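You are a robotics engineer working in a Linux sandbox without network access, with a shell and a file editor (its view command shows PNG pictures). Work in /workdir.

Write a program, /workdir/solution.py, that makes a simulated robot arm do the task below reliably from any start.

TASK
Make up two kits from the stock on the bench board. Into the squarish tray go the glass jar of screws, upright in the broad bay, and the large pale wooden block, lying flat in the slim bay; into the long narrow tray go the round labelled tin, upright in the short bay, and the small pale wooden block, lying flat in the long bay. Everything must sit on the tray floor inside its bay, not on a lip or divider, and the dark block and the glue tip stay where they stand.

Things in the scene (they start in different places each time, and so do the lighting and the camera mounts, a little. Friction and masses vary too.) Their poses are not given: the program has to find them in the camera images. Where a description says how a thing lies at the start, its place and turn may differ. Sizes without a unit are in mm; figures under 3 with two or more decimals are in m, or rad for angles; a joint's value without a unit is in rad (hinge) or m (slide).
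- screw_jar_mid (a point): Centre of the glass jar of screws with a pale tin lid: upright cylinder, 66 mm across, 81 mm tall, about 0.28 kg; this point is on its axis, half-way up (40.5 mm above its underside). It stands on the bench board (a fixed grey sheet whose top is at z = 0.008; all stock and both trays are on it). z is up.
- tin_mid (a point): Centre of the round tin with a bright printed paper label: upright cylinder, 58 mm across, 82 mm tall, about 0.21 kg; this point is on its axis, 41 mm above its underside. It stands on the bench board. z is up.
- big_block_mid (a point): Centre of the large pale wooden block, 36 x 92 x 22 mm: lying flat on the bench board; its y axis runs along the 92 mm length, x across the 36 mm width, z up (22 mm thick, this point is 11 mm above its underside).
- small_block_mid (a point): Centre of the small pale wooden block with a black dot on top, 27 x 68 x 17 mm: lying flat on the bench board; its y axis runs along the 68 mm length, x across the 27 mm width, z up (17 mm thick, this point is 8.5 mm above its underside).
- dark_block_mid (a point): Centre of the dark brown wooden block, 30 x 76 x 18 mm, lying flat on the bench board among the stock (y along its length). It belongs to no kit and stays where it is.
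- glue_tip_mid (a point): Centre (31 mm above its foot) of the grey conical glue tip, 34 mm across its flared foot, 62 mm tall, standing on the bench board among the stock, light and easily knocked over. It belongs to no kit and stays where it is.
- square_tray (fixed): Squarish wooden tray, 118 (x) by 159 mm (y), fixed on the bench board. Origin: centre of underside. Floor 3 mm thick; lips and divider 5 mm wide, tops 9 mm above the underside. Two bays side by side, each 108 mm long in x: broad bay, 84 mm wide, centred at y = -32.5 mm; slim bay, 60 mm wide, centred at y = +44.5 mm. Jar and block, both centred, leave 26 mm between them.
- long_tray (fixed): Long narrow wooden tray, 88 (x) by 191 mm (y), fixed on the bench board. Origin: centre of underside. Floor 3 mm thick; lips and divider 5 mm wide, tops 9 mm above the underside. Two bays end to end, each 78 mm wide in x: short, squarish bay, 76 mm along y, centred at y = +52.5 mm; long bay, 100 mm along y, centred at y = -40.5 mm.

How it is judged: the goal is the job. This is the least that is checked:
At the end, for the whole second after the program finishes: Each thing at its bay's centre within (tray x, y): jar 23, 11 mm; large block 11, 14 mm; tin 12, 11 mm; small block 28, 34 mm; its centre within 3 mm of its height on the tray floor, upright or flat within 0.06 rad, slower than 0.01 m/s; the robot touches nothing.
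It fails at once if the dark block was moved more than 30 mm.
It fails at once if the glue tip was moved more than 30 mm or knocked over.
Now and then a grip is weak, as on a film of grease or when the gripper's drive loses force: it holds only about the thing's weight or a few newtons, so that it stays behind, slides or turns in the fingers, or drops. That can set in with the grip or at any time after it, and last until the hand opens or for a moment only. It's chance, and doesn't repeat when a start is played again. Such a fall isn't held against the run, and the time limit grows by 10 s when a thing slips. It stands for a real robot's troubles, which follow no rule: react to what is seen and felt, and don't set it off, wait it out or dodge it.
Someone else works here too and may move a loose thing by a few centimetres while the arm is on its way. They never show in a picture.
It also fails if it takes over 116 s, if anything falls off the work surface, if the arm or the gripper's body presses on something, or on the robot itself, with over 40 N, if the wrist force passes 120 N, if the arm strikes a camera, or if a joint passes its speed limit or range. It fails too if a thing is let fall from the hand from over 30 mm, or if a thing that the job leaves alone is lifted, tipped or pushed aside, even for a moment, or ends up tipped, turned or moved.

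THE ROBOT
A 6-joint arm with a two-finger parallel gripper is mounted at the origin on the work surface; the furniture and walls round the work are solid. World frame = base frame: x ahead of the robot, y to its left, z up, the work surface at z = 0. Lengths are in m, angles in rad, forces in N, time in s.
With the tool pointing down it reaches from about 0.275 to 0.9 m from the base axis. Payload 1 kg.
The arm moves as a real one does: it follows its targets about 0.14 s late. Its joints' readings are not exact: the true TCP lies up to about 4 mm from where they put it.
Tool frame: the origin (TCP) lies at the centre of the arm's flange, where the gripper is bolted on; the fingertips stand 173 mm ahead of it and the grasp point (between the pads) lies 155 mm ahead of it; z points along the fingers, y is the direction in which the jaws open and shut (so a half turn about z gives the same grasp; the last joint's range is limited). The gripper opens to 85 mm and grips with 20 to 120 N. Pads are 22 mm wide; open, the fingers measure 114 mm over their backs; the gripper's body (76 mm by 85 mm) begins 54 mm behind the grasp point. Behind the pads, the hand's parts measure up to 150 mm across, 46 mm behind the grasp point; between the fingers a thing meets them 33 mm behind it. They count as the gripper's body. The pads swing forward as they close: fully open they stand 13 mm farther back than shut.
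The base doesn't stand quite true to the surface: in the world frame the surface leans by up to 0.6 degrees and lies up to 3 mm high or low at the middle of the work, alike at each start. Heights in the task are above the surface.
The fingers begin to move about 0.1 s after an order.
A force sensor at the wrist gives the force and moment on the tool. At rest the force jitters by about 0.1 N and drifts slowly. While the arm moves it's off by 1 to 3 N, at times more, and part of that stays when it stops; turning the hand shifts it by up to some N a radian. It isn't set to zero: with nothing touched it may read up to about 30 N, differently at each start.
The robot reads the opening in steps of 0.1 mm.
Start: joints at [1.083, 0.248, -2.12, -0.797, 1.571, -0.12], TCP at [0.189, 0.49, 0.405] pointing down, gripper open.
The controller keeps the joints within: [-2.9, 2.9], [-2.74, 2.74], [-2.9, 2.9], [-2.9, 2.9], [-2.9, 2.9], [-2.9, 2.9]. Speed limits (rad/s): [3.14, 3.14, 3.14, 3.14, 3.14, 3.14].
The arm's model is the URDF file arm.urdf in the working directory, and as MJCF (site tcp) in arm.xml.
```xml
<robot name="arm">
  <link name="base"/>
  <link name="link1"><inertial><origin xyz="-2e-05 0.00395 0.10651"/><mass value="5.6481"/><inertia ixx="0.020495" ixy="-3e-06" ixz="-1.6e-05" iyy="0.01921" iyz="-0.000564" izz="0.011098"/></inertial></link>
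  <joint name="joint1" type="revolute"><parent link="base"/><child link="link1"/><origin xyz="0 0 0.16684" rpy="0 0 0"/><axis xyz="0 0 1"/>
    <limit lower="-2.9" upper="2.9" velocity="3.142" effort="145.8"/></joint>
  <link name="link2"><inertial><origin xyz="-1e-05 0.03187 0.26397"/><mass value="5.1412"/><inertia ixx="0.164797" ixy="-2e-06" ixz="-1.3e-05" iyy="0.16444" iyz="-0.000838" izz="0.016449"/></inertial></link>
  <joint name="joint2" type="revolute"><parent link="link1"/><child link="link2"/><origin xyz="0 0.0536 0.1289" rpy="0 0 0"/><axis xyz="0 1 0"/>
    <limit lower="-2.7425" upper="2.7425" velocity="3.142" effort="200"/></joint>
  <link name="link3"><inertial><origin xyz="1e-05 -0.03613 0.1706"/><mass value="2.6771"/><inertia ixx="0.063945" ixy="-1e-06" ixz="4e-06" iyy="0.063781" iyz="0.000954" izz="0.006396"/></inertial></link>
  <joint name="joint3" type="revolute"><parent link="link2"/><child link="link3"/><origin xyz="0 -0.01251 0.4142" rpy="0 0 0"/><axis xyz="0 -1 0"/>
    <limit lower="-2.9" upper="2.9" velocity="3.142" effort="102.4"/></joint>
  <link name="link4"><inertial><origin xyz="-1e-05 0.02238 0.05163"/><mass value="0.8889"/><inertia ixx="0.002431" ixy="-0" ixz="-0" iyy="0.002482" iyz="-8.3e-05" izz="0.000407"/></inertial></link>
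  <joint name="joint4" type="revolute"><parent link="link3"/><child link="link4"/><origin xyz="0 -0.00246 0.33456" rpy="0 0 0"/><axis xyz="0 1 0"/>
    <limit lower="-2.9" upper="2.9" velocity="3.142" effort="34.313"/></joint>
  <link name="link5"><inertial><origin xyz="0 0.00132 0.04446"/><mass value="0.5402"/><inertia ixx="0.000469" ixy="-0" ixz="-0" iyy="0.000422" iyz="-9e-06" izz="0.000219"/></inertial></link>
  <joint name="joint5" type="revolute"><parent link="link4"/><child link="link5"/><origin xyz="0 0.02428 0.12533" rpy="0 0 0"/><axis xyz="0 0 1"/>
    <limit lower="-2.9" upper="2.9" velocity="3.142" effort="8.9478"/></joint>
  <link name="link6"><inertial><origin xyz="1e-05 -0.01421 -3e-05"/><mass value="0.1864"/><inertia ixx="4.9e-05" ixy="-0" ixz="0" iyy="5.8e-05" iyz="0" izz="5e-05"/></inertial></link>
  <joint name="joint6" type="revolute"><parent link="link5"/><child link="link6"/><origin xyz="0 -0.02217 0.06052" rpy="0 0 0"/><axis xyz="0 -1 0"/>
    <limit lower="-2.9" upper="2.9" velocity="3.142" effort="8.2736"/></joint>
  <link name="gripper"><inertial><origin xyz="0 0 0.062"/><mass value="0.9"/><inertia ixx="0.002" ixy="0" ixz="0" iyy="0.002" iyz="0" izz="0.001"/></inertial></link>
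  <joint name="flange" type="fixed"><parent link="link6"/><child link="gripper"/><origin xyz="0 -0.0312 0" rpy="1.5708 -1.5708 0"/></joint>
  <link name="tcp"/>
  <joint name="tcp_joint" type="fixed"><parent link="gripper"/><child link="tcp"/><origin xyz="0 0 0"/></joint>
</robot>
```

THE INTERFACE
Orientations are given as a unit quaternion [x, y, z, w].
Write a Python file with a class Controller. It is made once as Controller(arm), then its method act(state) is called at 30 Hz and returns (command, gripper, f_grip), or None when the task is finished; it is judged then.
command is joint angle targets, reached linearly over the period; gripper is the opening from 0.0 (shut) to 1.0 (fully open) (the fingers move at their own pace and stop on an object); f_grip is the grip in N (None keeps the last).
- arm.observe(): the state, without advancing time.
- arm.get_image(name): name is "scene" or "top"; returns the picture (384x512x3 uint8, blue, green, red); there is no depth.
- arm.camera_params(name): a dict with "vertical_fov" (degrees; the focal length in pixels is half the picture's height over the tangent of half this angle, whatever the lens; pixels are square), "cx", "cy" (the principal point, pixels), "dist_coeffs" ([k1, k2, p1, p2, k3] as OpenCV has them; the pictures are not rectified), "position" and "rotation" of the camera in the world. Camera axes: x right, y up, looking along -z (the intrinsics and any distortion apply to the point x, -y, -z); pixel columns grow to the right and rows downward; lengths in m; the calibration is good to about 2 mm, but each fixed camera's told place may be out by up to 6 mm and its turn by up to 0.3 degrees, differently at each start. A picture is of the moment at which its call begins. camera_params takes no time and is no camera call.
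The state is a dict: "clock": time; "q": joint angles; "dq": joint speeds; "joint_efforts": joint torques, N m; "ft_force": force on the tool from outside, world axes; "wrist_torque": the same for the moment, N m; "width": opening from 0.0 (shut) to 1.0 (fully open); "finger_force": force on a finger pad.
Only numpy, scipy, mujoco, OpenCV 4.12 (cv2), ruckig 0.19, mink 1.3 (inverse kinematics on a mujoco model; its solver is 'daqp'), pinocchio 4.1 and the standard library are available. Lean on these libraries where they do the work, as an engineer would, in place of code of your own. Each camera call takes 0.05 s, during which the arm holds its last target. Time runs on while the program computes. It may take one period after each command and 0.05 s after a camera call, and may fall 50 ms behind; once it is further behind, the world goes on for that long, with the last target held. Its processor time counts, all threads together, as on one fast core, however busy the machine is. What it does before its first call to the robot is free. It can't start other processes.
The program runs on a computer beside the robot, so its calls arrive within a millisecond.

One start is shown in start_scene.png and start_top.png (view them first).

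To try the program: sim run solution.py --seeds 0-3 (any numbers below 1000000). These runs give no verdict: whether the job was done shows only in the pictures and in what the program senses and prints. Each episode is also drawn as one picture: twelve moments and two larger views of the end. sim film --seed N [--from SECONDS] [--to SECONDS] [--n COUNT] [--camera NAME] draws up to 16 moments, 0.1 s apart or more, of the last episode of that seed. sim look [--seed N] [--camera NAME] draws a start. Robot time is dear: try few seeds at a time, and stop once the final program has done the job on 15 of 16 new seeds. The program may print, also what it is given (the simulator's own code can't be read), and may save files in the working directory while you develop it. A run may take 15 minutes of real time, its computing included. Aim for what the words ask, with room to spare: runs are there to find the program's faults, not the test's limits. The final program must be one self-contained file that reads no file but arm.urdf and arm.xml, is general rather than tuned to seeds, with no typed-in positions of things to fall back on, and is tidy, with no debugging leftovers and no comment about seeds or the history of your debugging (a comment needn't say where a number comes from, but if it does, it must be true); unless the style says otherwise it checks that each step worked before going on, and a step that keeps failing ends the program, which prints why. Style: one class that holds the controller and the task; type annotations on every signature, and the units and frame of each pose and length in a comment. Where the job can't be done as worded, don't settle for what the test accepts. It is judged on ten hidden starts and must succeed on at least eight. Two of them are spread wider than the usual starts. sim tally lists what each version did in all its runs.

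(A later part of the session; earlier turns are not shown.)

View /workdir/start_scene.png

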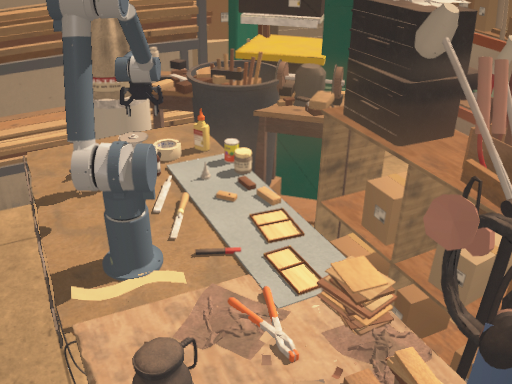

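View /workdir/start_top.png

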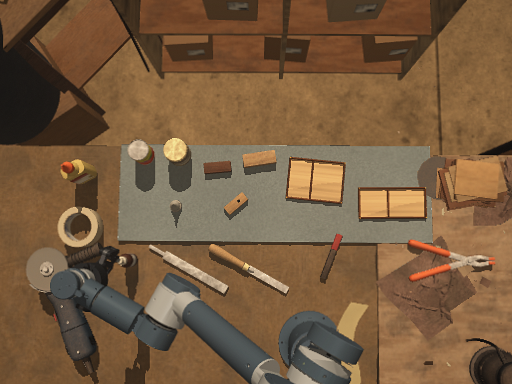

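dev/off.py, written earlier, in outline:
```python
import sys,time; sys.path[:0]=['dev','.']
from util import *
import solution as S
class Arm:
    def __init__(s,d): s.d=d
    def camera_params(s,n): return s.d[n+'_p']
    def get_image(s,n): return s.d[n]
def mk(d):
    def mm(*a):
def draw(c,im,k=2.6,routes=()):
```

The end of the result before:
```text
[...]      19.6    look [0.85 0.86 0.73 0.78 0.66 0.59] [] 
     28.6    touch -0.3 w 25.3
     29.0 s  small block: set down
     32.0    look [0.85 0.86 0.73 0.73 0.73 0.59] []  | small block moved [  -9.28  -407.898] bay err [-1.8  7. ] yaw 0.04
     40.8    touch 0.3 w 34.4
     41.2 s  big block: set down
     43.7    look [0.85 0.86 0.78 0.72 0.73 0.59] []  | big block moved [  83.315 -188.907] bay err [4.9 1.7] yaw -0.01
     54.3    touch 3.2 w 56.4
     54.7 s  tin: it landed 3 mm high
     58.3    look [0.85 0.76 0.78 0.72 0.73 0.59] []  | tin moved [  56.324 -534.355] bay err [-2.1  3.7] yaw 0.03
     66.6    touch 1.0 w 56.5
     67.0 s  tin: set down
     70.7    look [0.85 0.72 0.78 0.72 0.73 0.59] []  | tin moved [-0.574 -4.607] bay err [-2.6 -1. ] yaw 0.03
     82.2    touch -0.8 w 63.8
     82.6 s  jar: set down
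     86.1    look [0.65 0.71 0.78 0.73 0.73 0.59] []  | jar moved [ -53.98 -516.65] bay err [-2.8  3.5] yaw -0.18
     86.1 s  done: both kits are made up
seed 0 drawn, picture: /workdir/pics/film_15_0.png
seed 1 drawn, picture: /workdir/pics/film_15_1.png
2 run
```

View /workdir/pics/film_15_0.png

```bash
cd /workdir; cat > dev/show.py <<'E'
import sys; sys.path[:0]=['dev','.']
from off import *
def ctl(L):
    c=mk({'top_p':L['p']['top'],'scene_p':L['p']['scene']})
    for k in ('cameras','plane','trays','board','board_colour','colours'): setattr(c,k,L[k])
    c.first_view=L['img'][0][2].astype('f4'); return c
if __name__=='__main__':
  T=[]
  for f in sys.argv[1:]:
    L=pickle.load(open(f,'rb')); c=ctl(L); i,P=L['look'][-1]; c.poses=P
    T.append(np.vstack([draw(c,L['img'][i][2],5)[:,700:],cv2.resize(L['img'][i-1][2][190:300,220:360],(1050,825),interpolation=cv2.INTER_CUBIC)]))
  cv2.imwrite('pics/s.png',np.hstack(T))
E
python dev/show.py data/r1799215885381.pkl data/r1799215885314.pkl
python - <<'E'
import pickle,numpy as np
np.set_printoptions(precision=1,suppress=True,linewidth=200)
L=pickle.load(open('/workdir/data/r1799215885381.pkl','rb'))
for st,t,h,o in L['log'][::4]:
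    if 19<st['clock']<31 or 55<st['clock']<69: print('%.2f'%st['clock'],t[:3]*1e3,(h-t)[:3]*1e3,st['ft_force'],round(st['width']*85,1),round(st['finger_force'],1),st['wrist_torque']*100)
E
```

View /workdir/pics/s.png

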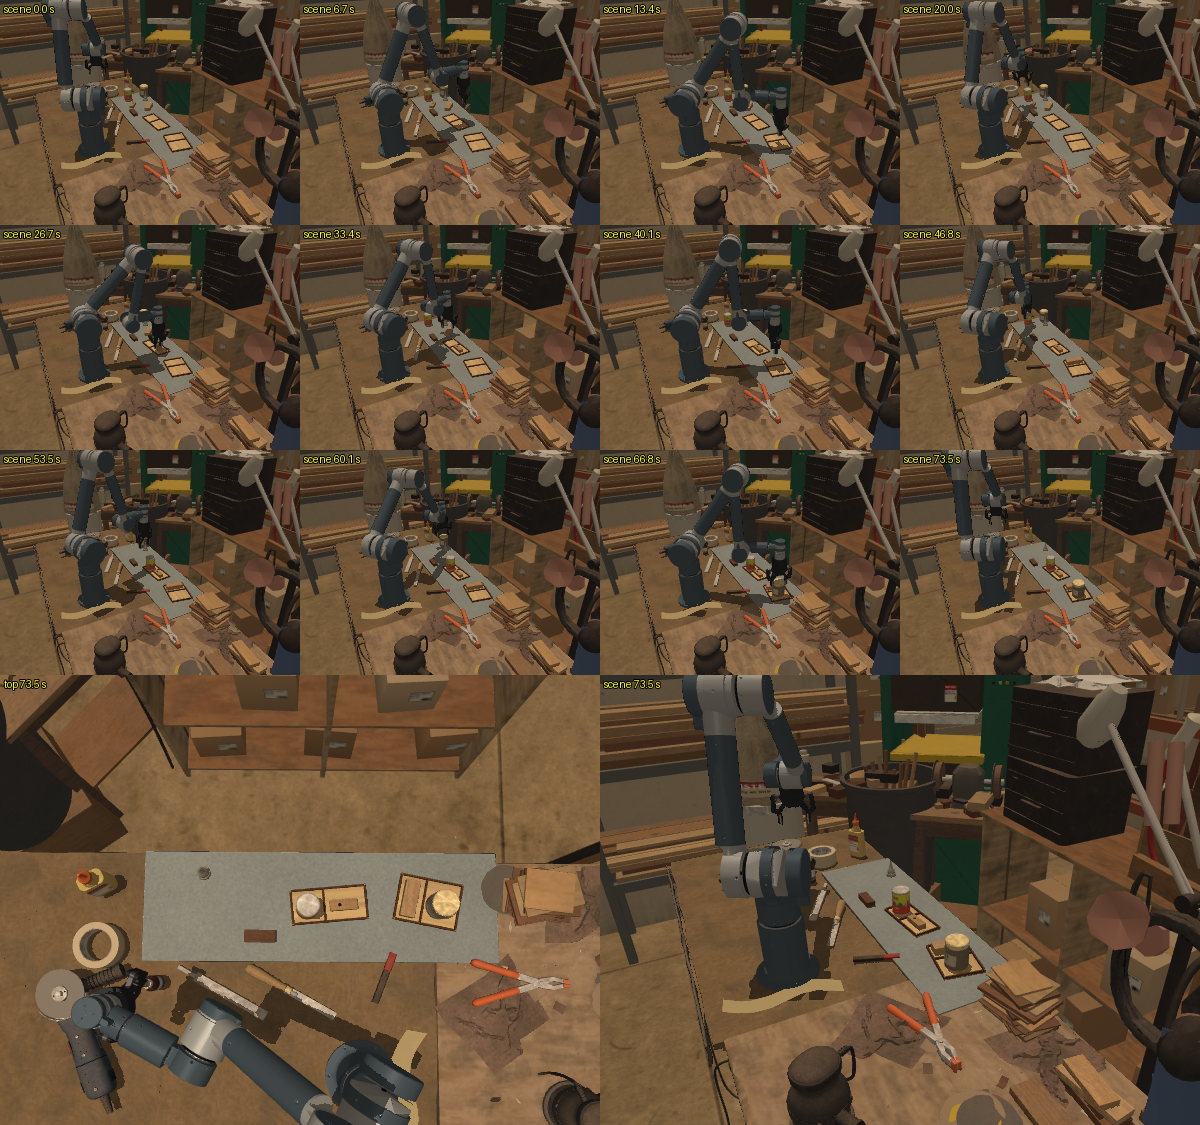

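```text
19.32 [188.2 485.2 242. ] [-1.5  0.5  0.6] [  7.5  14.4 -24.4] 0.0 0.0 [ 35.3 -44.3 -15.9]
19.45 [204.7 477.9 233.9] [-18.    7.8   8.7] [  6.   15.1 -24.1] 13.3 0.0 [ 38.6 -34.9 -13.8]
19.58 [241.3 459.1 215.5] [-40.2  22.8  24. ] [  6.9  15.4 -23.2] 33.1 0.0 [ 38.6 -36.4 -15.6]
19.72 [291.5 427.  188.7] [-58.2  38.7  33.6] [  5.5  14.9 -23.4] 52.1 0.0 [ 36.6 -37.  -16.2]
19.85 [335.8 390.9 162.9] [-55.4  46.5  34.4] [  7.1  13.7 -25.4] 53.0 0.0 [ 31.6 -43.4 -15.9]
19.98 [362.  365.2 146.4] [-36.2  36.8  24.4] [  9.5  12.8 -24.9] 53.0 0.0 [ 24.5 -50.3 -14.4]
20.12 [371.5 355.  140. ] [-15.5  18.6  11.6] [ 10.1  12.6 -24.9] 53.0 0.0 [ 21.9 -48.2 -14.2]
20.25 [372.  354.4 139.7] [-2.5  4.8  3.2] [  9.2  13.3 -24.7] 53.0 0.0 [ 21.2 -47.1 -14.9]
20.38 [372.  354.4 139.7] [-0.   1.7  1.5] [  8.9  13.8 -24.1] 53.0 0.0 [ 26.1 -43.1 -14.2]
20.57 [372.  354.4 138.1] [-0.   0.9  2.4] [  8.8  13.9 -24.2] 53.0 0.0 [ 26.2 -42.7 -15.4]
20.70 [372.  354.4 123.4] [ 0.4  0.9 15.7] [  9.   14.  -23.8] 53.0 0.0 [ 26.9 -41.4 -15.5]
20.83 [372.  354.4 103.5] [ 0.6  0.7 23.7] [  8.4  13.8 -23.2] 53.0 0.0 [ 25.1 -41.5 -15. ]
20.97 [372.  354.4  83.5] [ 0.3  0.3 24.3] [  9.2  13.2 -24.7] 53.0 0.0 [ 26.2 -41.9 -14.4]
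21.10 [372.  354.4  64.2] [ 0.3  0.3 23.6] [  9.3  14.1 -23.8] 53.0 0.0 [ 27.1 -43.1 -14.4]
21.23 [372.  354.4  56.2] [-0.5 -0.3 11.6] [  9.9  13.7 -24.7] 53.0 0.0 [ 27.  -43.5 -14.2]
21.37 [372.  354.4  56.1] [-1.7 -1.2  0.3] [  8.4  13.9 -24.7] 53.0 0.0 [ 25.7 -42.2 -13.8]
21.50 [372.  354.4  56.1] [-0.8 -0.5 -0. ] [  8.6  14.2 -24.5] 53.0 0.0 [ 27.7 -42.5 -14.5]
21.68 [372.  354.4  51.4] [0. 0. 5.] [  8.8  14.2 -24.3] 53.0 0.0 [ 27.9 -42.7 -15.1]
21.82 [372.  354.4  44.7] [0.3 0.1 8.1] [  9.3  14.3 -23.9] 53.0 0.0 [ 26.9 -42.4 -15.6]
21.95 [372.  354.4  38.1] [-0.  -0.1  7.9] [  8.7  14.2 -24. ] 53.0 0.0 [ 25.6 -42.4 -13.6]
22.08 [372.  354.4  34.5] [-0.  -0.1  4.8] [  9.   13.7 -23.8] 53.0 0.0 [ 26.8 -43.2 -13.5]
22.22 [372.  354.4  34.5] [-0.3 -0.3  0.3] [  8.7  13.9 -24.5] 53.0 0.0 [ 26.4 -41.5 -14.4]
22.35 [372.  354.4  34.5] [0.1 0.  0.2] [  8.7  14.5 -24.2] 53.0 0.0 [ 26.3 -41.6 -15.1]
22.48 [372.  354.4  34.5] [0.1 0.1 0.2] [  8.8  14.  -24.1] 44.7 0.0 [ 27.7 -42.  -15.2]
22.62 [372.  354.4  34.5] [0.4 0.3 0.6] [  8.4  14.3 -21.4] 25.3 47.6 [ 31.8 -47.4 -15.8]
22.75 [372.  354.4  34.5] [0.5 0.3 0.5] [  8.8  14.  -22.2] 25.3 51.6 [ 25.1 -38.8 -15. ]
22.88 [372.  354.4  41.4] [ 0.5  0.3 -6.3] [  8.8  14.  -22.6] 25.3 51.6 [ 24.7 -39.3 -16.5]
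23.02 [372.  354.4  57.1] [ -0.4  -0.4 -19.5] [  7.5  14.1 -26.3] 25.3 51.3 [ 23.8 -38.4 -15. ]
23.15 [372.  354.4  70.5] [  1.2   0.9 -17. ] [  8.6  14.7 -24.6] 25.3 51.3 [ 27.1 -42.3 -16. ]
23.28 [372.  354.4  72.5] [ 1.7  1.3 -4.5] [  8.4  13.8 -23.9] 25.3 51.3 [ 27.1 -41.9 -13.8]
23.42 [372.  354.4  72.5] [ 0.7  0.6 -0.5] [  8.5  14.2 -24.6] 25.3 51.3 [ 25.9 -40.5 -14. ]
23.55 [372.  354.4  72.5] [ 0.   0.  -0.6] [  8.8  14.1 -24.6] 25.3 51.3 [ 26.9 -42.3 -14.5]
23.68 [373.4 355.7  72.5] [-1.4 -1.3 -0.5] [  8.5  14.1 -24.5] 25.3 51.3 [ 26.6 -42.4 -14.2]
23.82 [378.3 359.5  72.5] [-6.8 -5.4 -1.2] [  8.3  13.4 -25.2] 25.3 51.3 [ 23.3 -38.3 -14.4]
23.95 [383.7 359.1  72.5] [-6.6 -0.9  0.9] [  9.9  14.1 -24.6] 25.3 51.3 [ 30.2 -45.7 -14.7]
24.08 [390.6 346.   72.5] [-8.3 13.2  2. ] [  7.9  15.3 -25. ] 25.3 51.3 [ 33.2 -42.5 -15.5]
24.22 [395.9 321.5  72.3] [-6.3 28.2  1.8] [  8.9  16.1 -23.7] 25.3 51.3 [ 42.4 -49.4 -15.7]
24.35 [399.9 292.6  72. ] [-5.5 34.6 -0.5] [  6.6  14.6 -23.9] 25.3 51.3 [ 36.6 -44.5 -16.8]
24.48 [403.1 261.6  71.8] [-3.9 38.1 -0.4] [  6.   14.2 -24.9] 25.3 51.3 [ 38.2 -44.  -16.1]
24.62 [405.7 229.6  71.5] [-2.9 39.8 -0.4] [  7.1  15.1 -24.3] 25.3 51.3 [ 39.3 -44.8 -16.3]
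24.75 [408.1 197.   71.3] [-2.2 40.6 -0.3] [  5.2  14.1 -25.2] 25.3 51.3 [ 42.8 -44.  -15.1]
24.88 [410.1 164.   71. ] [-1.6 41.1 -0.2] [  6.1  15.2 -24.6] 25.3 51.3 [ 41.7 -43.8 -15.5]
25.02 [412.  130.9  70.8] [-0.8 41.5  0.6] [  5.3  13.7 -25. ] 25.3 51.3 [ 41.3 -41.7 -14.7]
25.15 [413.7  97.7  70.5] [ 0.3 41.7  1.9] [  5.1  13.6 -24.3] 25.3 51.3 [ 42.2 -42.  -15.7]
25.28 [415.1  67.8  70.2] [ 0.8 38.4  2. ] [  5.8  13.7 -24.3] 25.3 51.3 [ 42.2 -41.8 -15.8]
25.42 [416.   47.9  70.1] [ 1.4 27.6  1.9] [  5.3  14.8 -25. ] 25.3 51.3 [ 38.  -41.7 -15.2]
25.55 [416.4  38.6  70. ] [ 1.9 14.6  1.8] [  6.   13.3 -25.2] 25.3 51.3 [ 38.  -41.2 -15.5]
25.68 [416.4  37.5  70. ] [1.9 3.8 1.5] [  4.9  14.  -24.7] 25.3 51.3 [ 37.3 -41.4 -15.5]
25.82 [416.4  37.5  69.9] [0.9 0.8 0.8] [  5.2  14.3 -24.6] 25.3 51.3 [ 41.3 -41.5 -15.1]
25.95 [416.4  37.5  65.9] [0.5 0.4 4.3] [  5.6  14.6 -24.3] 25.3 51.3 [ 41.9 -42.2 -14.7]
26.08 [416.4  37.5  60.6] [0.2 0.3 6.4] [  5.2  14.3 -24. ] 25.3 51.3 [ 42.2 -40.9 -14.5]
26.22 [416.4  37.5  55.2] [-0.8  0.2  6.1] [  5.2  14.7 -25.1] 25.3 51.3 [ 41.5 -42.6 -15.1]
26.35 [416.4  37.5  49.9] [-1.6  0.2  5.9] [  5.5  14.1 -24.8] 25.3 51.3 [ 40.9 -41.3 -15.9]
26.48 [416.4  37.5  44.6] [-0.8  0.1  6.2] [  5.7  14.4 -24.3] 25.3 51.3 [ 42.  -42.3 -13.6]
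26.62 [416.4  37.5  40.2] [-0.3  0.   5.4] [  5.2  14.6 -24.6] 25.3 51.3 [ 42.2 -41.6 -14.6]
26.75 [416.4  37.5  40. ] [-0.4  0.   0.9] [  5.5  14.1 -25.2] 25.3 51.3 [ 42.1 -42.2 -13.8]
26.88 [416.4  37.5  39.9] [-0.1  0.   0.2] [  5.4  14.3 -24.7] 25.3 51.3 [ 42.3 -43.1 -15. ]
27.02 [416.4  37.5  38.4] [ 0.2 -0.   1.7] [  5.7  14.1 -24.3] 25.3 51.3 [ 43.2 -42.5 -13.7]
27.15 [416.4  37.5  36.8] [ 0.1 -0.   2. ] [  5.7  14.2 -24.6] 25.3 51.3 [ 42.3 -41.6 -14.5]
27.28 [416.4  37.5  35.2] [0. 0. 2.] [  5.7  14.5 -24.9] 25.3 51.3 [ 42.  -42.8 -15.8]
27.42 [416.4  37.5  33.6] [0.  0.  1.9] [  5.6  14.5 -24.5] 25.3 51.3 [ 41.2 -42.3 -15.6]
27.55 [416.4  37.5  35. ] [ 0.7 -0.  -0.1] [  4.   15.  -17.9] 25.3 52.1 [ 42.3 -15.6 -16.2]
27.68 [416.4  37.5  35. ] [ 0.7 -0.  -0.1] [  4.8  14.8 -20.5] 25.3 51.8 [ 41.7 -32.4 -14.8]
27.82 [416.4  37.5  35. ] [-0.1 -0.  -0.9] [  5.4  14.4 -24.3] 33.6 0.0 [ 41.1 -40.4 -15.4]
27.95 [416.4  37.5  35. ] [-0.2 -0.  -0.8] [  5.2  14.2 -23.9] 43.0 0.0 [ 40.8 -39.2 -15.9]
28.08 [416.4  37.5  35.4] [ 0.1  0.  -0.9] [  5.9  14.6 -24.2] 43.0 0.0 [ 43.4 -41.2 -14.8]
28.22 [416.4  37.5  47.1] [  0.1  -0.  -11.9] [  5.1  14.9 -24.6] 43.0 0.0 [ 43.3 -40.3 -14.8]
28.35 [416.4  37.5  78.3] [  0.3  -0.1 -33.9] [  5.3  14.8 -25.5] 43.0 0.0 [ 43.4 -41.8 -16.2]
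28.48 [416.4  37.5 114.1] [  0.6  -0.1 -43.1] [  4.5  14.1 -25.2] 43.0 0.0 [ 41.4 -42.6 -14.9]
28.62 [416.4  37.5 134.3] [  0.9  -0.  -27.9] [  5.9  14.3 -23.7] 43.0 0.0 [ 42.2 -42.7 -16. ]
28.75 [416.4  37.5 137.2] [-0.2  0.1 -6.9] [  4.7  14.1 -22.5] 43.0 0.0 [ 41.6 -41.  -16.6]
28.88 [416.8  40.8 138. ] [-1.5 -3.2 -1.2] [  5.1  14.3 -23.7] 43.0 0.0 [ 42.7 -40.3 -15. ]
29.02 [418.7  60.5 142.3] [ -3.2 -21.3  -5.4] [  6.   13.7 -23.7] 43.0 0.0 [ 34.9 -40.6 -15.1]
29.15 [419.6  99.9 150.9] [ -2.3 -44.6 -10.6] [  6.5  12.7 -24.2] 43.0 0.0 [ 32.6 -42.2 -14.2]
29.28 [413.9 159.8 163.6] [  4.8 -70.  -16. ] [  4.4  12.4 -24.5] 43.0 0.0 [ 32.1 -45.6 -15.5]
29.42 [393.5 237.8 180.2] [ 21.7 -93.2 -21. ] [  6.2  12.5 -22.3] 43.0 0.0 [ 31.6 -47.5 -15.3]
29.55 [355.3 318.1 197.9] [  44.1 -100.3  -23.1] [  7.6  15.5 -25.6] 43.0 0.0 [ 37.2 -52.  -15.4]
29.68 [303.4 388.9 214.8] [ 62.8 -91.4 -22.7] [  6.2  15.1 -25.9] 43.0 0.0 [ 40.7 -52.1 -18.3]
29.82 [252.8 438.4 228. ] [ 65.2 -68.1 -19.1] [  7.1  17.8 -23.8] 43.0 0.0 [ 45.3 -43.9 -16.8]
29.95 [213.7 468.4 237. ] [ 53.1 -43.9 -14.3] [  6.9  17.  -25.3] 43.0 0.0 [ 46.2 -40.1 -16.6]
30.08 [191.4 482.9 241.8] [ 33.  -24.2  -9.3] [  6.5  15.5 -23.8] 43.0 0.0 [ 42.7 -38.3 -17.5]
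30.22 [186.6 485.9 242.8] [11.2 -9.2 -4.7] [  6.2  14.9 -23.9] 43.0 0.0 [ 41.2 -36.1 -16. ]
30.35 [186.6 485.9 242.8] [ 1.9 -3.3 -2.7] [  7.2  14.8 -24.9] 43.0 0.0 [ 36.7 -41.  -16.9]
30.48 [186.6 485.9 242.8] [ 0.7 -1.5 -1.4] [  7.5  14.5 -24.1] 43.0 0.0 [ 35.7 -44.4 -16.4]
30.82 [187.1 485.7 242.6] [-0.3 -0.1 -0.1] [  7.4  14.3 -24. ] 43.0 0.0 [ 34.9 -43.3 -16.8]
30.95 [199.  481.4 238.8] [-12.2   4.2   3.7] [  7.3  14.4 -23.8] 51.2 0.0 [ 34.8 -43.3 -16.2]
55.08 [212.4 468.5 235.9] [ 27.1 -23.3  -9.9] [  7.7  13.9 -23.7] 74.0 0.0 [ 28.5 -43.7 -14.3]
55.22 [194.8 480.6 240.6] [ 23.1 -18.4  -8.6] [  9.3  14.4 -24.8] 74.0 0.0 [ 32.4 -42.1 -15.4]
55.35 [187.2 485.5 242.6] [ 12.3 -10.2  -5.5] [  7.6  13.2 -24.3] 74.0 0.0 [ 35.8 -39.3 -15.8]
55.48 [186.6 485.9 242.8] [ 2.9 -4.  -3. ] [  7.   14.7 -23.4] 74.0 0.0 [ 35.4 -40.6 -15.5]
55.62 [186.6 485.9 242.8] [ 0.7 -1.6 -1.5] [  7.5  14.5 -24. ] 74.0 0.0 [ 34.9 -44.5 -16.4]
55.75 [186.6 485.9 242.8] [ 0.3 -0.9 -0.8] [  7.4  14.5 -24.3] 74.0 0.0 [ 33.6 -43.4 -14.8]
56.05 [187.9 486.2 242.3] [-1.2 -0.5  0.3] [  7.3  14.3 -24.1] 74.0 0.0 [ 34.4 -43.4 -16.3]
56.18 [195.5 488.3 239.6] [-8.5 -1.9  3.6] [  6.8  14.3 -24.7] 84.9 0.0 [ 33.6 -42.  -15.3]
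56.32 [210.2 491.8 234.5] [-18.3  -3.7   7.1] [  7.4  14.6 -25. ] 85.0 0.0 [ 32.4 -40.7 -15.6]
56.45 [227.4 495.4 228.7] [-22.9  -4.2   8.2] [  7.2  13.7 -23.7] 85.0 0.0 [ 29.9 -39.9 -14.9]
56.58 [244.9 498.3 222.8] [-24.1  -3.6   8.2] [  9.8  13.5 -24.5] 85.0 0.0 [ 28.7 -40.9 -13.9]
56.72 [262.8 500.7 216.9] [-24.5  -2.8   8.1] [  9.9  13.  -23.6] 85.0 0.0 [ 25.2 -40.7 -12.8]
56.85 [280.9 502.5 211.1] [-24.9  -2.    8. ] [  9.8  12.6 -24.4] 85.0 0.0 [ 22.  -39.5 -11.1]
56.98 [299.3 503.7 205.2] [-25.3  -1.2   7.9] [  9.2  12.8 -23.8] 85.0 0.0 [ 19.9 -35.5 -11.1]
57.12 [318.  504.3 199.3] [-25.6  -0.3   7.8] [  9.1  12.8 -24.7] 85.0 0.0 [ 18.3 -33.9  -8. ]
57.25 [336.9 504.2 193.5] [-26.    0.6   7.7] [ 10.5  11.6 -24.9] 85.0 0.0 [ 15.5 -31.4  -7.8]
57.38 [356.  503.4 187.6] [-26.3   1.5   7.6] [ 10.2   9.9 -24.7] 85.0 0.0 [ 14.8 -27.7  -6.2]
57.52 [375.3 502.  181.7] [-26.5   2.4   7.4] [ 11.5   9.7 -23.2] 85.0 0.0 [ 13.7 -24.   -3. ]
57.65 [394.8 499.9 175.9] [-26.6   3.5   7.5] [  9.6   9.6 -24.4] 85.0 0.0 [ 15.9 -21.3  -2.4]
57.78 [414.4 497.2 170. ] [-26.6   4.7   7.7] [  9.8   9.2 -24. ] 85.0 0.0 [ 14.5 -16.1   0.4]
57.92 [434.2 493.7 164.1] [-26.3   6.1   8.2] [  9.6   8.4 -24. ] 85.0 0.0 [ 16.1 -13.7   0.8]
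58.05 [454.  489.6 158.3] [-26.3   7.1   8.1] [ 10.2   6.9 -23. ] 85.0 0.0 [ 17.2 -11.6   4.7]
58.18 [474.  484.7 152.4] [-26.5   8.    8. ] [  8.5   7.6 -23.2] 85.0 0.0 [21.2 -8.8  5.4]
58.32 [493.5 479.2 146.7] [-26.1   8.8   7.7] [  8.7   7.2 -23.1] 85.0 0.0 [23.4 -6.4  5.2]
58.45 [507.3 475.  142.6] [-20.3   7.7   5.8] [  7.8   7.6 -22.9] 85.0 0.0 [25.9 -6.8  7.3]
58.58 [512.3 473.3 141.1] [-10.3   4.5   2.5] [  7.3   6.8 -23.3] 85.0 0.0 [26.1 -6.1  9.3]
58.72 [512.6 473.2 141.1] [-3.4  2.2  0.4] [  7.3   7.1 -24.4] 85.0 0.0 [28.5 -5.6  7.2]
58.85 [512.6 473.2 141.1] [-1.4  1.4  0.2] [  7.6   7.2 -24.3] 85.0 0.0 [28.6 -3.5  8.1]
59.03 [512.6 473.2 137.3] [-0.5  0.6  4. ] [  7.3   6.9 -24.2] 85.0 0.0 [27.4 -2.8  8.1]
59.17 [512.6 473.2 121.9] [-0.3  0.3 16.3] [  7.4   6.4 -23.3] 85.0 0.0 [27.6 -2.4  9.2]
59.30 [512.6 473.2 112.4] [ 1.1  1.  14.1] [  8.1   7.7 -23.7] 85.0 0.0 [30.  -5.2  8.9]
59.43 [512.6 473.2 112. ] [-0.7 -0.6  0.6] [  7.1   6.3 -25.4] 85.0 0.0 [27.2 -4.5  8.7]
59.57 [512.6 473.2 112. ] [0.4 0.3 0.6] [  7.6   7.  -23.9] 85.0 0.0 [28.8 -4.8  7. ]
59.75 [512.6 473.2 107.3] [0.3 0.2 5.1] [  7.5   6.9 -24. ] 85.0 0.0 [28.2 -3.2  7.8]
59.88 [512.6 473.2 100.7] [0.6 0.4 8.7] [  7.9   6.8 -23.8] 85.0 0.0 [27.6 -3.5  9. ]
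60.02 [512.6 473.2  94. ] [-0.1 -0.1  7.8] [  7.6   7.  -24.7] 85.0 0.0 [27.7 -4.6  8. ]
60.15 [512.6 473.2  87.3] [0. 0. 8.] [  8.    6.9 -24.1] 85.0 0.0 [27.9 -3.   6.9]
60.28 [512.6 473.2  80.7] [0. 0. 8.] [  7.3   7.3 -23.7] 85.0 0.0 [28.1 -2.7  8.1]
60.42 [512.6 473.2  75.6] [0.  0.  6.4] [  6.8   6.7 -23.9] 85.0 0.0 [30.1 -4.6  8.3]
60.55 [512.6 473.2  75.5] [-0.4 -0.3  0.7] [  7.3   6.4 -24.6] 85.0 0.0 [26.5 -3.4  7.7]
60.68 [512.6 473.2  75.5] [-0.  -0.   0.2] [  7.5   6.6 -23.9] 85.0 0.0 [28.  -3.4  8.1]
60.82 [512.6 473.2  75.5] [-0.  -0.   0.2] [  7.4   6.6 -24.3] 81.6 0.0 [28.5 -4.8  8.2]
60.95 [512.6 473.2  75.5] [1.  0.5 1.6] [  8.1   5.6 -13.6] 63.7 53.5 [12.3 13.9  8.9]
61.08 [512.6 473.2  75.5] [0.9 0.9 1.7] [  7.2   6.9 -20.2] 63.7 59.4 [29.5 21.8  8.4]
61.22 [512.6 473.2  82.3] [ 0.9  0.9 -5.1] [  7.3   6.8 -19.1] 63.7 59.5 [28.  15.3  8.2]
61.35 [512.6 473.2  98.1] [ -0.9  -0.9 -20.6] [  8.2   7.3 -26.2] 63.5 58.7 [ 30.4 -15.7   8.2]
61.48 [512.6 473.2 111.5] [ -2.3  -1.8 -22.2] [  7.6   6.7 -27.4] 63.5 58.6 [28.1 -8.4  8.1]
61.62 [512.6 473.2 113.5] [-1.  -0.5 -6.4] [  6.9   7.2 -26.9] 63.5 58.7 [30.1 -2.7  8.1]
61.75 [512.6 473.2 113.5] [-0.7 -0.6 -1.5] [  7.7   6.8 -27.2] 63.5 58.7 [29.6 -5.4  9. ]
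61.88 [512.6 473.2 113.5] [-0.9 -0.8 -1.7] [  7.4   6.7 -27.8] 63.5 58.7 [27.8 -3.7  8.1]
62.02 [510.7 472.9 113.5] [ 1.3 -0.  -0.9] [  7.4   6.9 -27.5] 63.5 58.7 [29.4 -3.5  7.4]
62.15 [499.9 470.9 113.4] [12.1  1.9  0.3] [  8.3   7.1 -27.1] 63.5 58.6 [ 39.8 -13.3   8.3]
62.28 [478.9 465.4 113.3] [25.3  4.   0.5] [  9.    6.7 -27.5] 63.5 58.7 [ 27.1 -15.7   9.1]
62.42 [450.7 452.8 113.1] [34.3 12.4  0.5] [  7.7   7.7 -27.2] 63.5 58.6 [ 33.4 -11.9   8. ]
62.55 [429.1 431.2 112.9] [29.6 23.7  1.1] [  7.5   7.4 -27.3] 63.5 58.6 [38.1  0.3  6.7]
62.68 [420.8 402.8 112.6] [14.6 33.4  1.3] [  7.3   7.1 -27.8] 63.5 58.7 [23.4 -3.1  7.5]
62.82 [423.3 369.7 112.4] [-0.1 41.3  1.8] [  7.5   6.6 -27.2] 63.5 58.7 [30.8  4.5  9.7]
62.95 [431.7 337.6 112.1] [-8.3 41.7  1.9] [  7.2   7.3 -27.4] 63.5 58.7 [27.6  2.9  7.4]
63.08 [442.4 306.1 111.9] [-11.8  41.    2.2] [  6.7   7.7 -27. ] 63.5 58.7 [29.6 -1.   9. ]
63.22 [454.  274.9 111.7] [-13.   40.6   2.3] [  7.8   7.2 -28.9] 63.5 58.6 [29.1 -1.6  6.7]
63.35 [465.5 243.7 111.5] [-13.   40.5   2.4] [  6.9   6.8 -28.5] 63.5 58.6 [30.4 -1.8  8.5]
63.48 [476.4 212.2 111.2] [-12.2  40.7   2.4] [  7.    8.  -26.9] 63.5 58.6 [29.1 -2.7  8.4]
63.62 [486.2 180.4 111. ] [-10.8  41.    2.5] [  7.2   6.7 -28.4] 63.5 58.6 [30.2 -2.4  8.3]
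63.75 [494.5 148.2 110.8] [-8.9 41.5  2.5] [  8.3   7.1 -29. ] 63.5 58.6 [30.2 -3.6  9. ]
63.88 [500.8 115.5 110.5] [-6.5 41.9  2.6] [  7.1   7.  -28.7] 63.5 58.6 [30.9 -4.4  7.5]
64.02 [504.9  82.5 110.2] [-3.7 42.3  2.6] [  5.8   7.5 -27.1] 63.5 58.6 [31.7 -2.8  8.6]
64.15 [506.4  49.2 110. ] [-0.5 42.4  2.6] [  7.1   7.7 -26.9] 63.5 58.6 [30.7 -2.2  8.2]
64.28 [505.   15.9 109.7] [ 3.1 42.3  2.7] [  6.3   6.8 -27. ] 63.5 58.6 [30.3 -3.8  8.7]
64.42 [500.6 -17.1 109.4] [ 7.  41.9  2.7] [  6.6   7.3 -27.1] 63.5 58.6 [30.3 -5.   8.2]
64.55 [493.2 -49.6 109.1] [10.8 41.1  2.7] [  7.    7.2 -26. ] 63.5 58.6 [31.7 -4.4  8.6]
64.68 [482.8 -81.2 108.8] [14.6 40.   2.8] [  7.3   7.3 -27.2] 63.5 58.6 [30.  -5.   9.6]
64.82 [ 469.7 -111.9  108.6] [18.1 38.6  2.8] [  7.5   6.1 -26.7] 63.5 58.6 [30.6 -1.4  7.9]
64.95 [ 454.1 -141.3  108.3] [21.4 36.9  2.8] [  6.7   7.3 -26.6] 63.5 58.6 [30.4 -3.9  9.2]
65.08 [ 437.2 -168.3  108. ] [23.5 33.9  2.8] [  6.6   7.  -27.6] 63.5 58.6 [31.8 -3.7 10. ]
65.22 [ 423.7 -187.2  107.8] [20.4 25.1  2.7] [  6.1   5.9 -27.3] 63.5 58.6 [25.1  1.4  9. ]
65.35 [ 416.1 -197.2  107.7] [13.7 14.2  2.6] [  6.3   5.9 -26.7] 63.5 58.6 [23.9  4.4  9.8]
65.48 [ 414.4 -199.5  107.7] [6.  4.4 2.2] [  6.5   5.8 -27.1] 63.5 58.6 [23.   2.5  7.6]
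65.62 [ 414.3 -199.5  107.7] [2.  0.6 1.7] [  6.5   6.2 -27.3] 63.5 58.6 [28.1  0.3  8.4]
65.75 [ 414.3 -199.5  107.7] [1.2 0.  1.6] [  6.8   6.7 -27.5] 63.5 58.6 [30.4  0.6  9.9]
65.88 [ 414.3 -199.5  107.7] [ 0.9 -0.1  1.5] [  6.7   6.6 -27.4] 63.5 58.6 [29.9  0.2  8.5]
66.02 [ 414.3 -199.5  106.2] [ 0.4 -0.   2.3] [  6.7   6.6 -27.4] 63.5 58.6 [32.1 -2.1  8. ]
66.15 [ 414.3 -199.5  100.9] [ 0.6 -0.2  6.2] [  6.8   6.7 -27.1] 63.5 58.6 [31.6 -4.7  8.7]
66.28 [ 414.3 -199.5   95.6] [ 0.1 -0.   6.4] [  6.2   6.9 -27.4] 63.5 58.6 [29.8 -1.4  8.3]
66.42 [ 414.3 -199.5   90.3] [ 0.  -0.   6.3] [  6.7   6.8 -27.7] 63.5 58.6 [30.9  0.3  8.5]
66.55 [ 414.3 -199.5   84.9] [ 0.1 -0.   6.3] [  6.6   6.7 -27.7] 63.5 58.6 [28.9 -0.7  8.4]
66.68 [ 414.3 -199.5   79.6] [ 0.1 -0.1  6.4] [  6.8   6.3 -27.2] 63.5 58.6 [29.3 -1.7  9.2]
66.82 [ 414.3 -199.5   77.7] [ 0. -0.  3.] [  6.6   6.9 -27.6] 63.5 58.6 [29.  -1.8  9. ]
66.95 [ 414.3 -199.5   77.7] [-0.2  0.1  0.1] [  6.6   7.  -27.4] 63.5 58.6 [30.9 -1.9  8. ]
67.08 [ 414.3 -199.5   76.9] [ 0.1 -0.   0.9] [  6.7   6.9 -27.6] 63.5 58.6 [31.2 -0.6  8.2]
67.22 [ 414.3 -199.5   75.3] [ 0.2 -0.1  2.1] [  6.9   6.9 -26.9] 63.5 58.6 [30.1 -1.8  8.3]
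67.35 [ 414.3 -199.5   73.7] [-0.  0.  2.] [  6.5   6.7 -27.2] 63.5 58.6 [29.5 -0.3  7.5]
67.48 [ 414.3 -199.5   72.1] [-0.1  0.1  1.9] [  6.5   6.7 -27.4] 63.5 58.6 [31.6 -2.2  9.5]
67.62 [ 414.3 -199.5   73.5] [ 0.5 -0.5  0. ] [  5.4   7.7 -18.9] 63.7 59.5 [57.1 55.2  5.6]
67.75 [ 414.3 -199.5   73.5] [ 0.5 -0.4  0. ] [  5.8   7.4 -20.6] 63.7 59.3 [45.  36.9  8.2]
67.88 [ 414.3 -199.5   73.5] [-0.  -0.  -0.6] [  6.2   6.5 -25.1] 71.6 0.0 [31.5  1.7  8. ]
68.02 [ 414.3 -199.5   73.5] [-0.2  0.1 -0.8] [  6.1   6.9 -24.4] 82.0 0.0 [32.2  3.   8.4]
68.15 [ 414.3 -199.5   74. ] [ 0.   0.1 -0.9] [  6.6   6.6 -24.1] 82.0 0.0 [31.8 -2.   8.7]
68.28 [ 414.3 -199.5   85.6] [ -0.2   0.1 -11.9] [  6.4   6.6 -24.6] 82.0 0.0 [31.9 -1.1  7.7]
68.42 [ 414.3 -199.5  111.7] [ -0.5   0.3 -29. ] [  7.4   6.7 -25.7] 82.0 0.0 [30.8 -1.8  9.9]
68.55 [ 414.3 -199.5  131.8] [ -0.8   0.6 -26.5] [  7.2   5.5 -24.2] 82.0 0.0 [30.6 -1.7  9.7]
68.68 [ 414.3 -199.5  135.3] [-0.5  0.4 -7.9] [  7.    7.1 -22.9] 82.0 0.0 [30.1 -1.   8. ]
68.82 [ 416.  -196.7  135.7] [-2.4 -2.2 -1.3] [  6.6   7.1 -23.8] 82.0 0.0 [33.4 -0.8  8.4]
68.95 [ 425.  -180.1  138.4] [-10.9 -17.6  -3.7] [  5.7   5.5 -24.1] 82.0 0.0 [23.4  1.9  8.3]
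```

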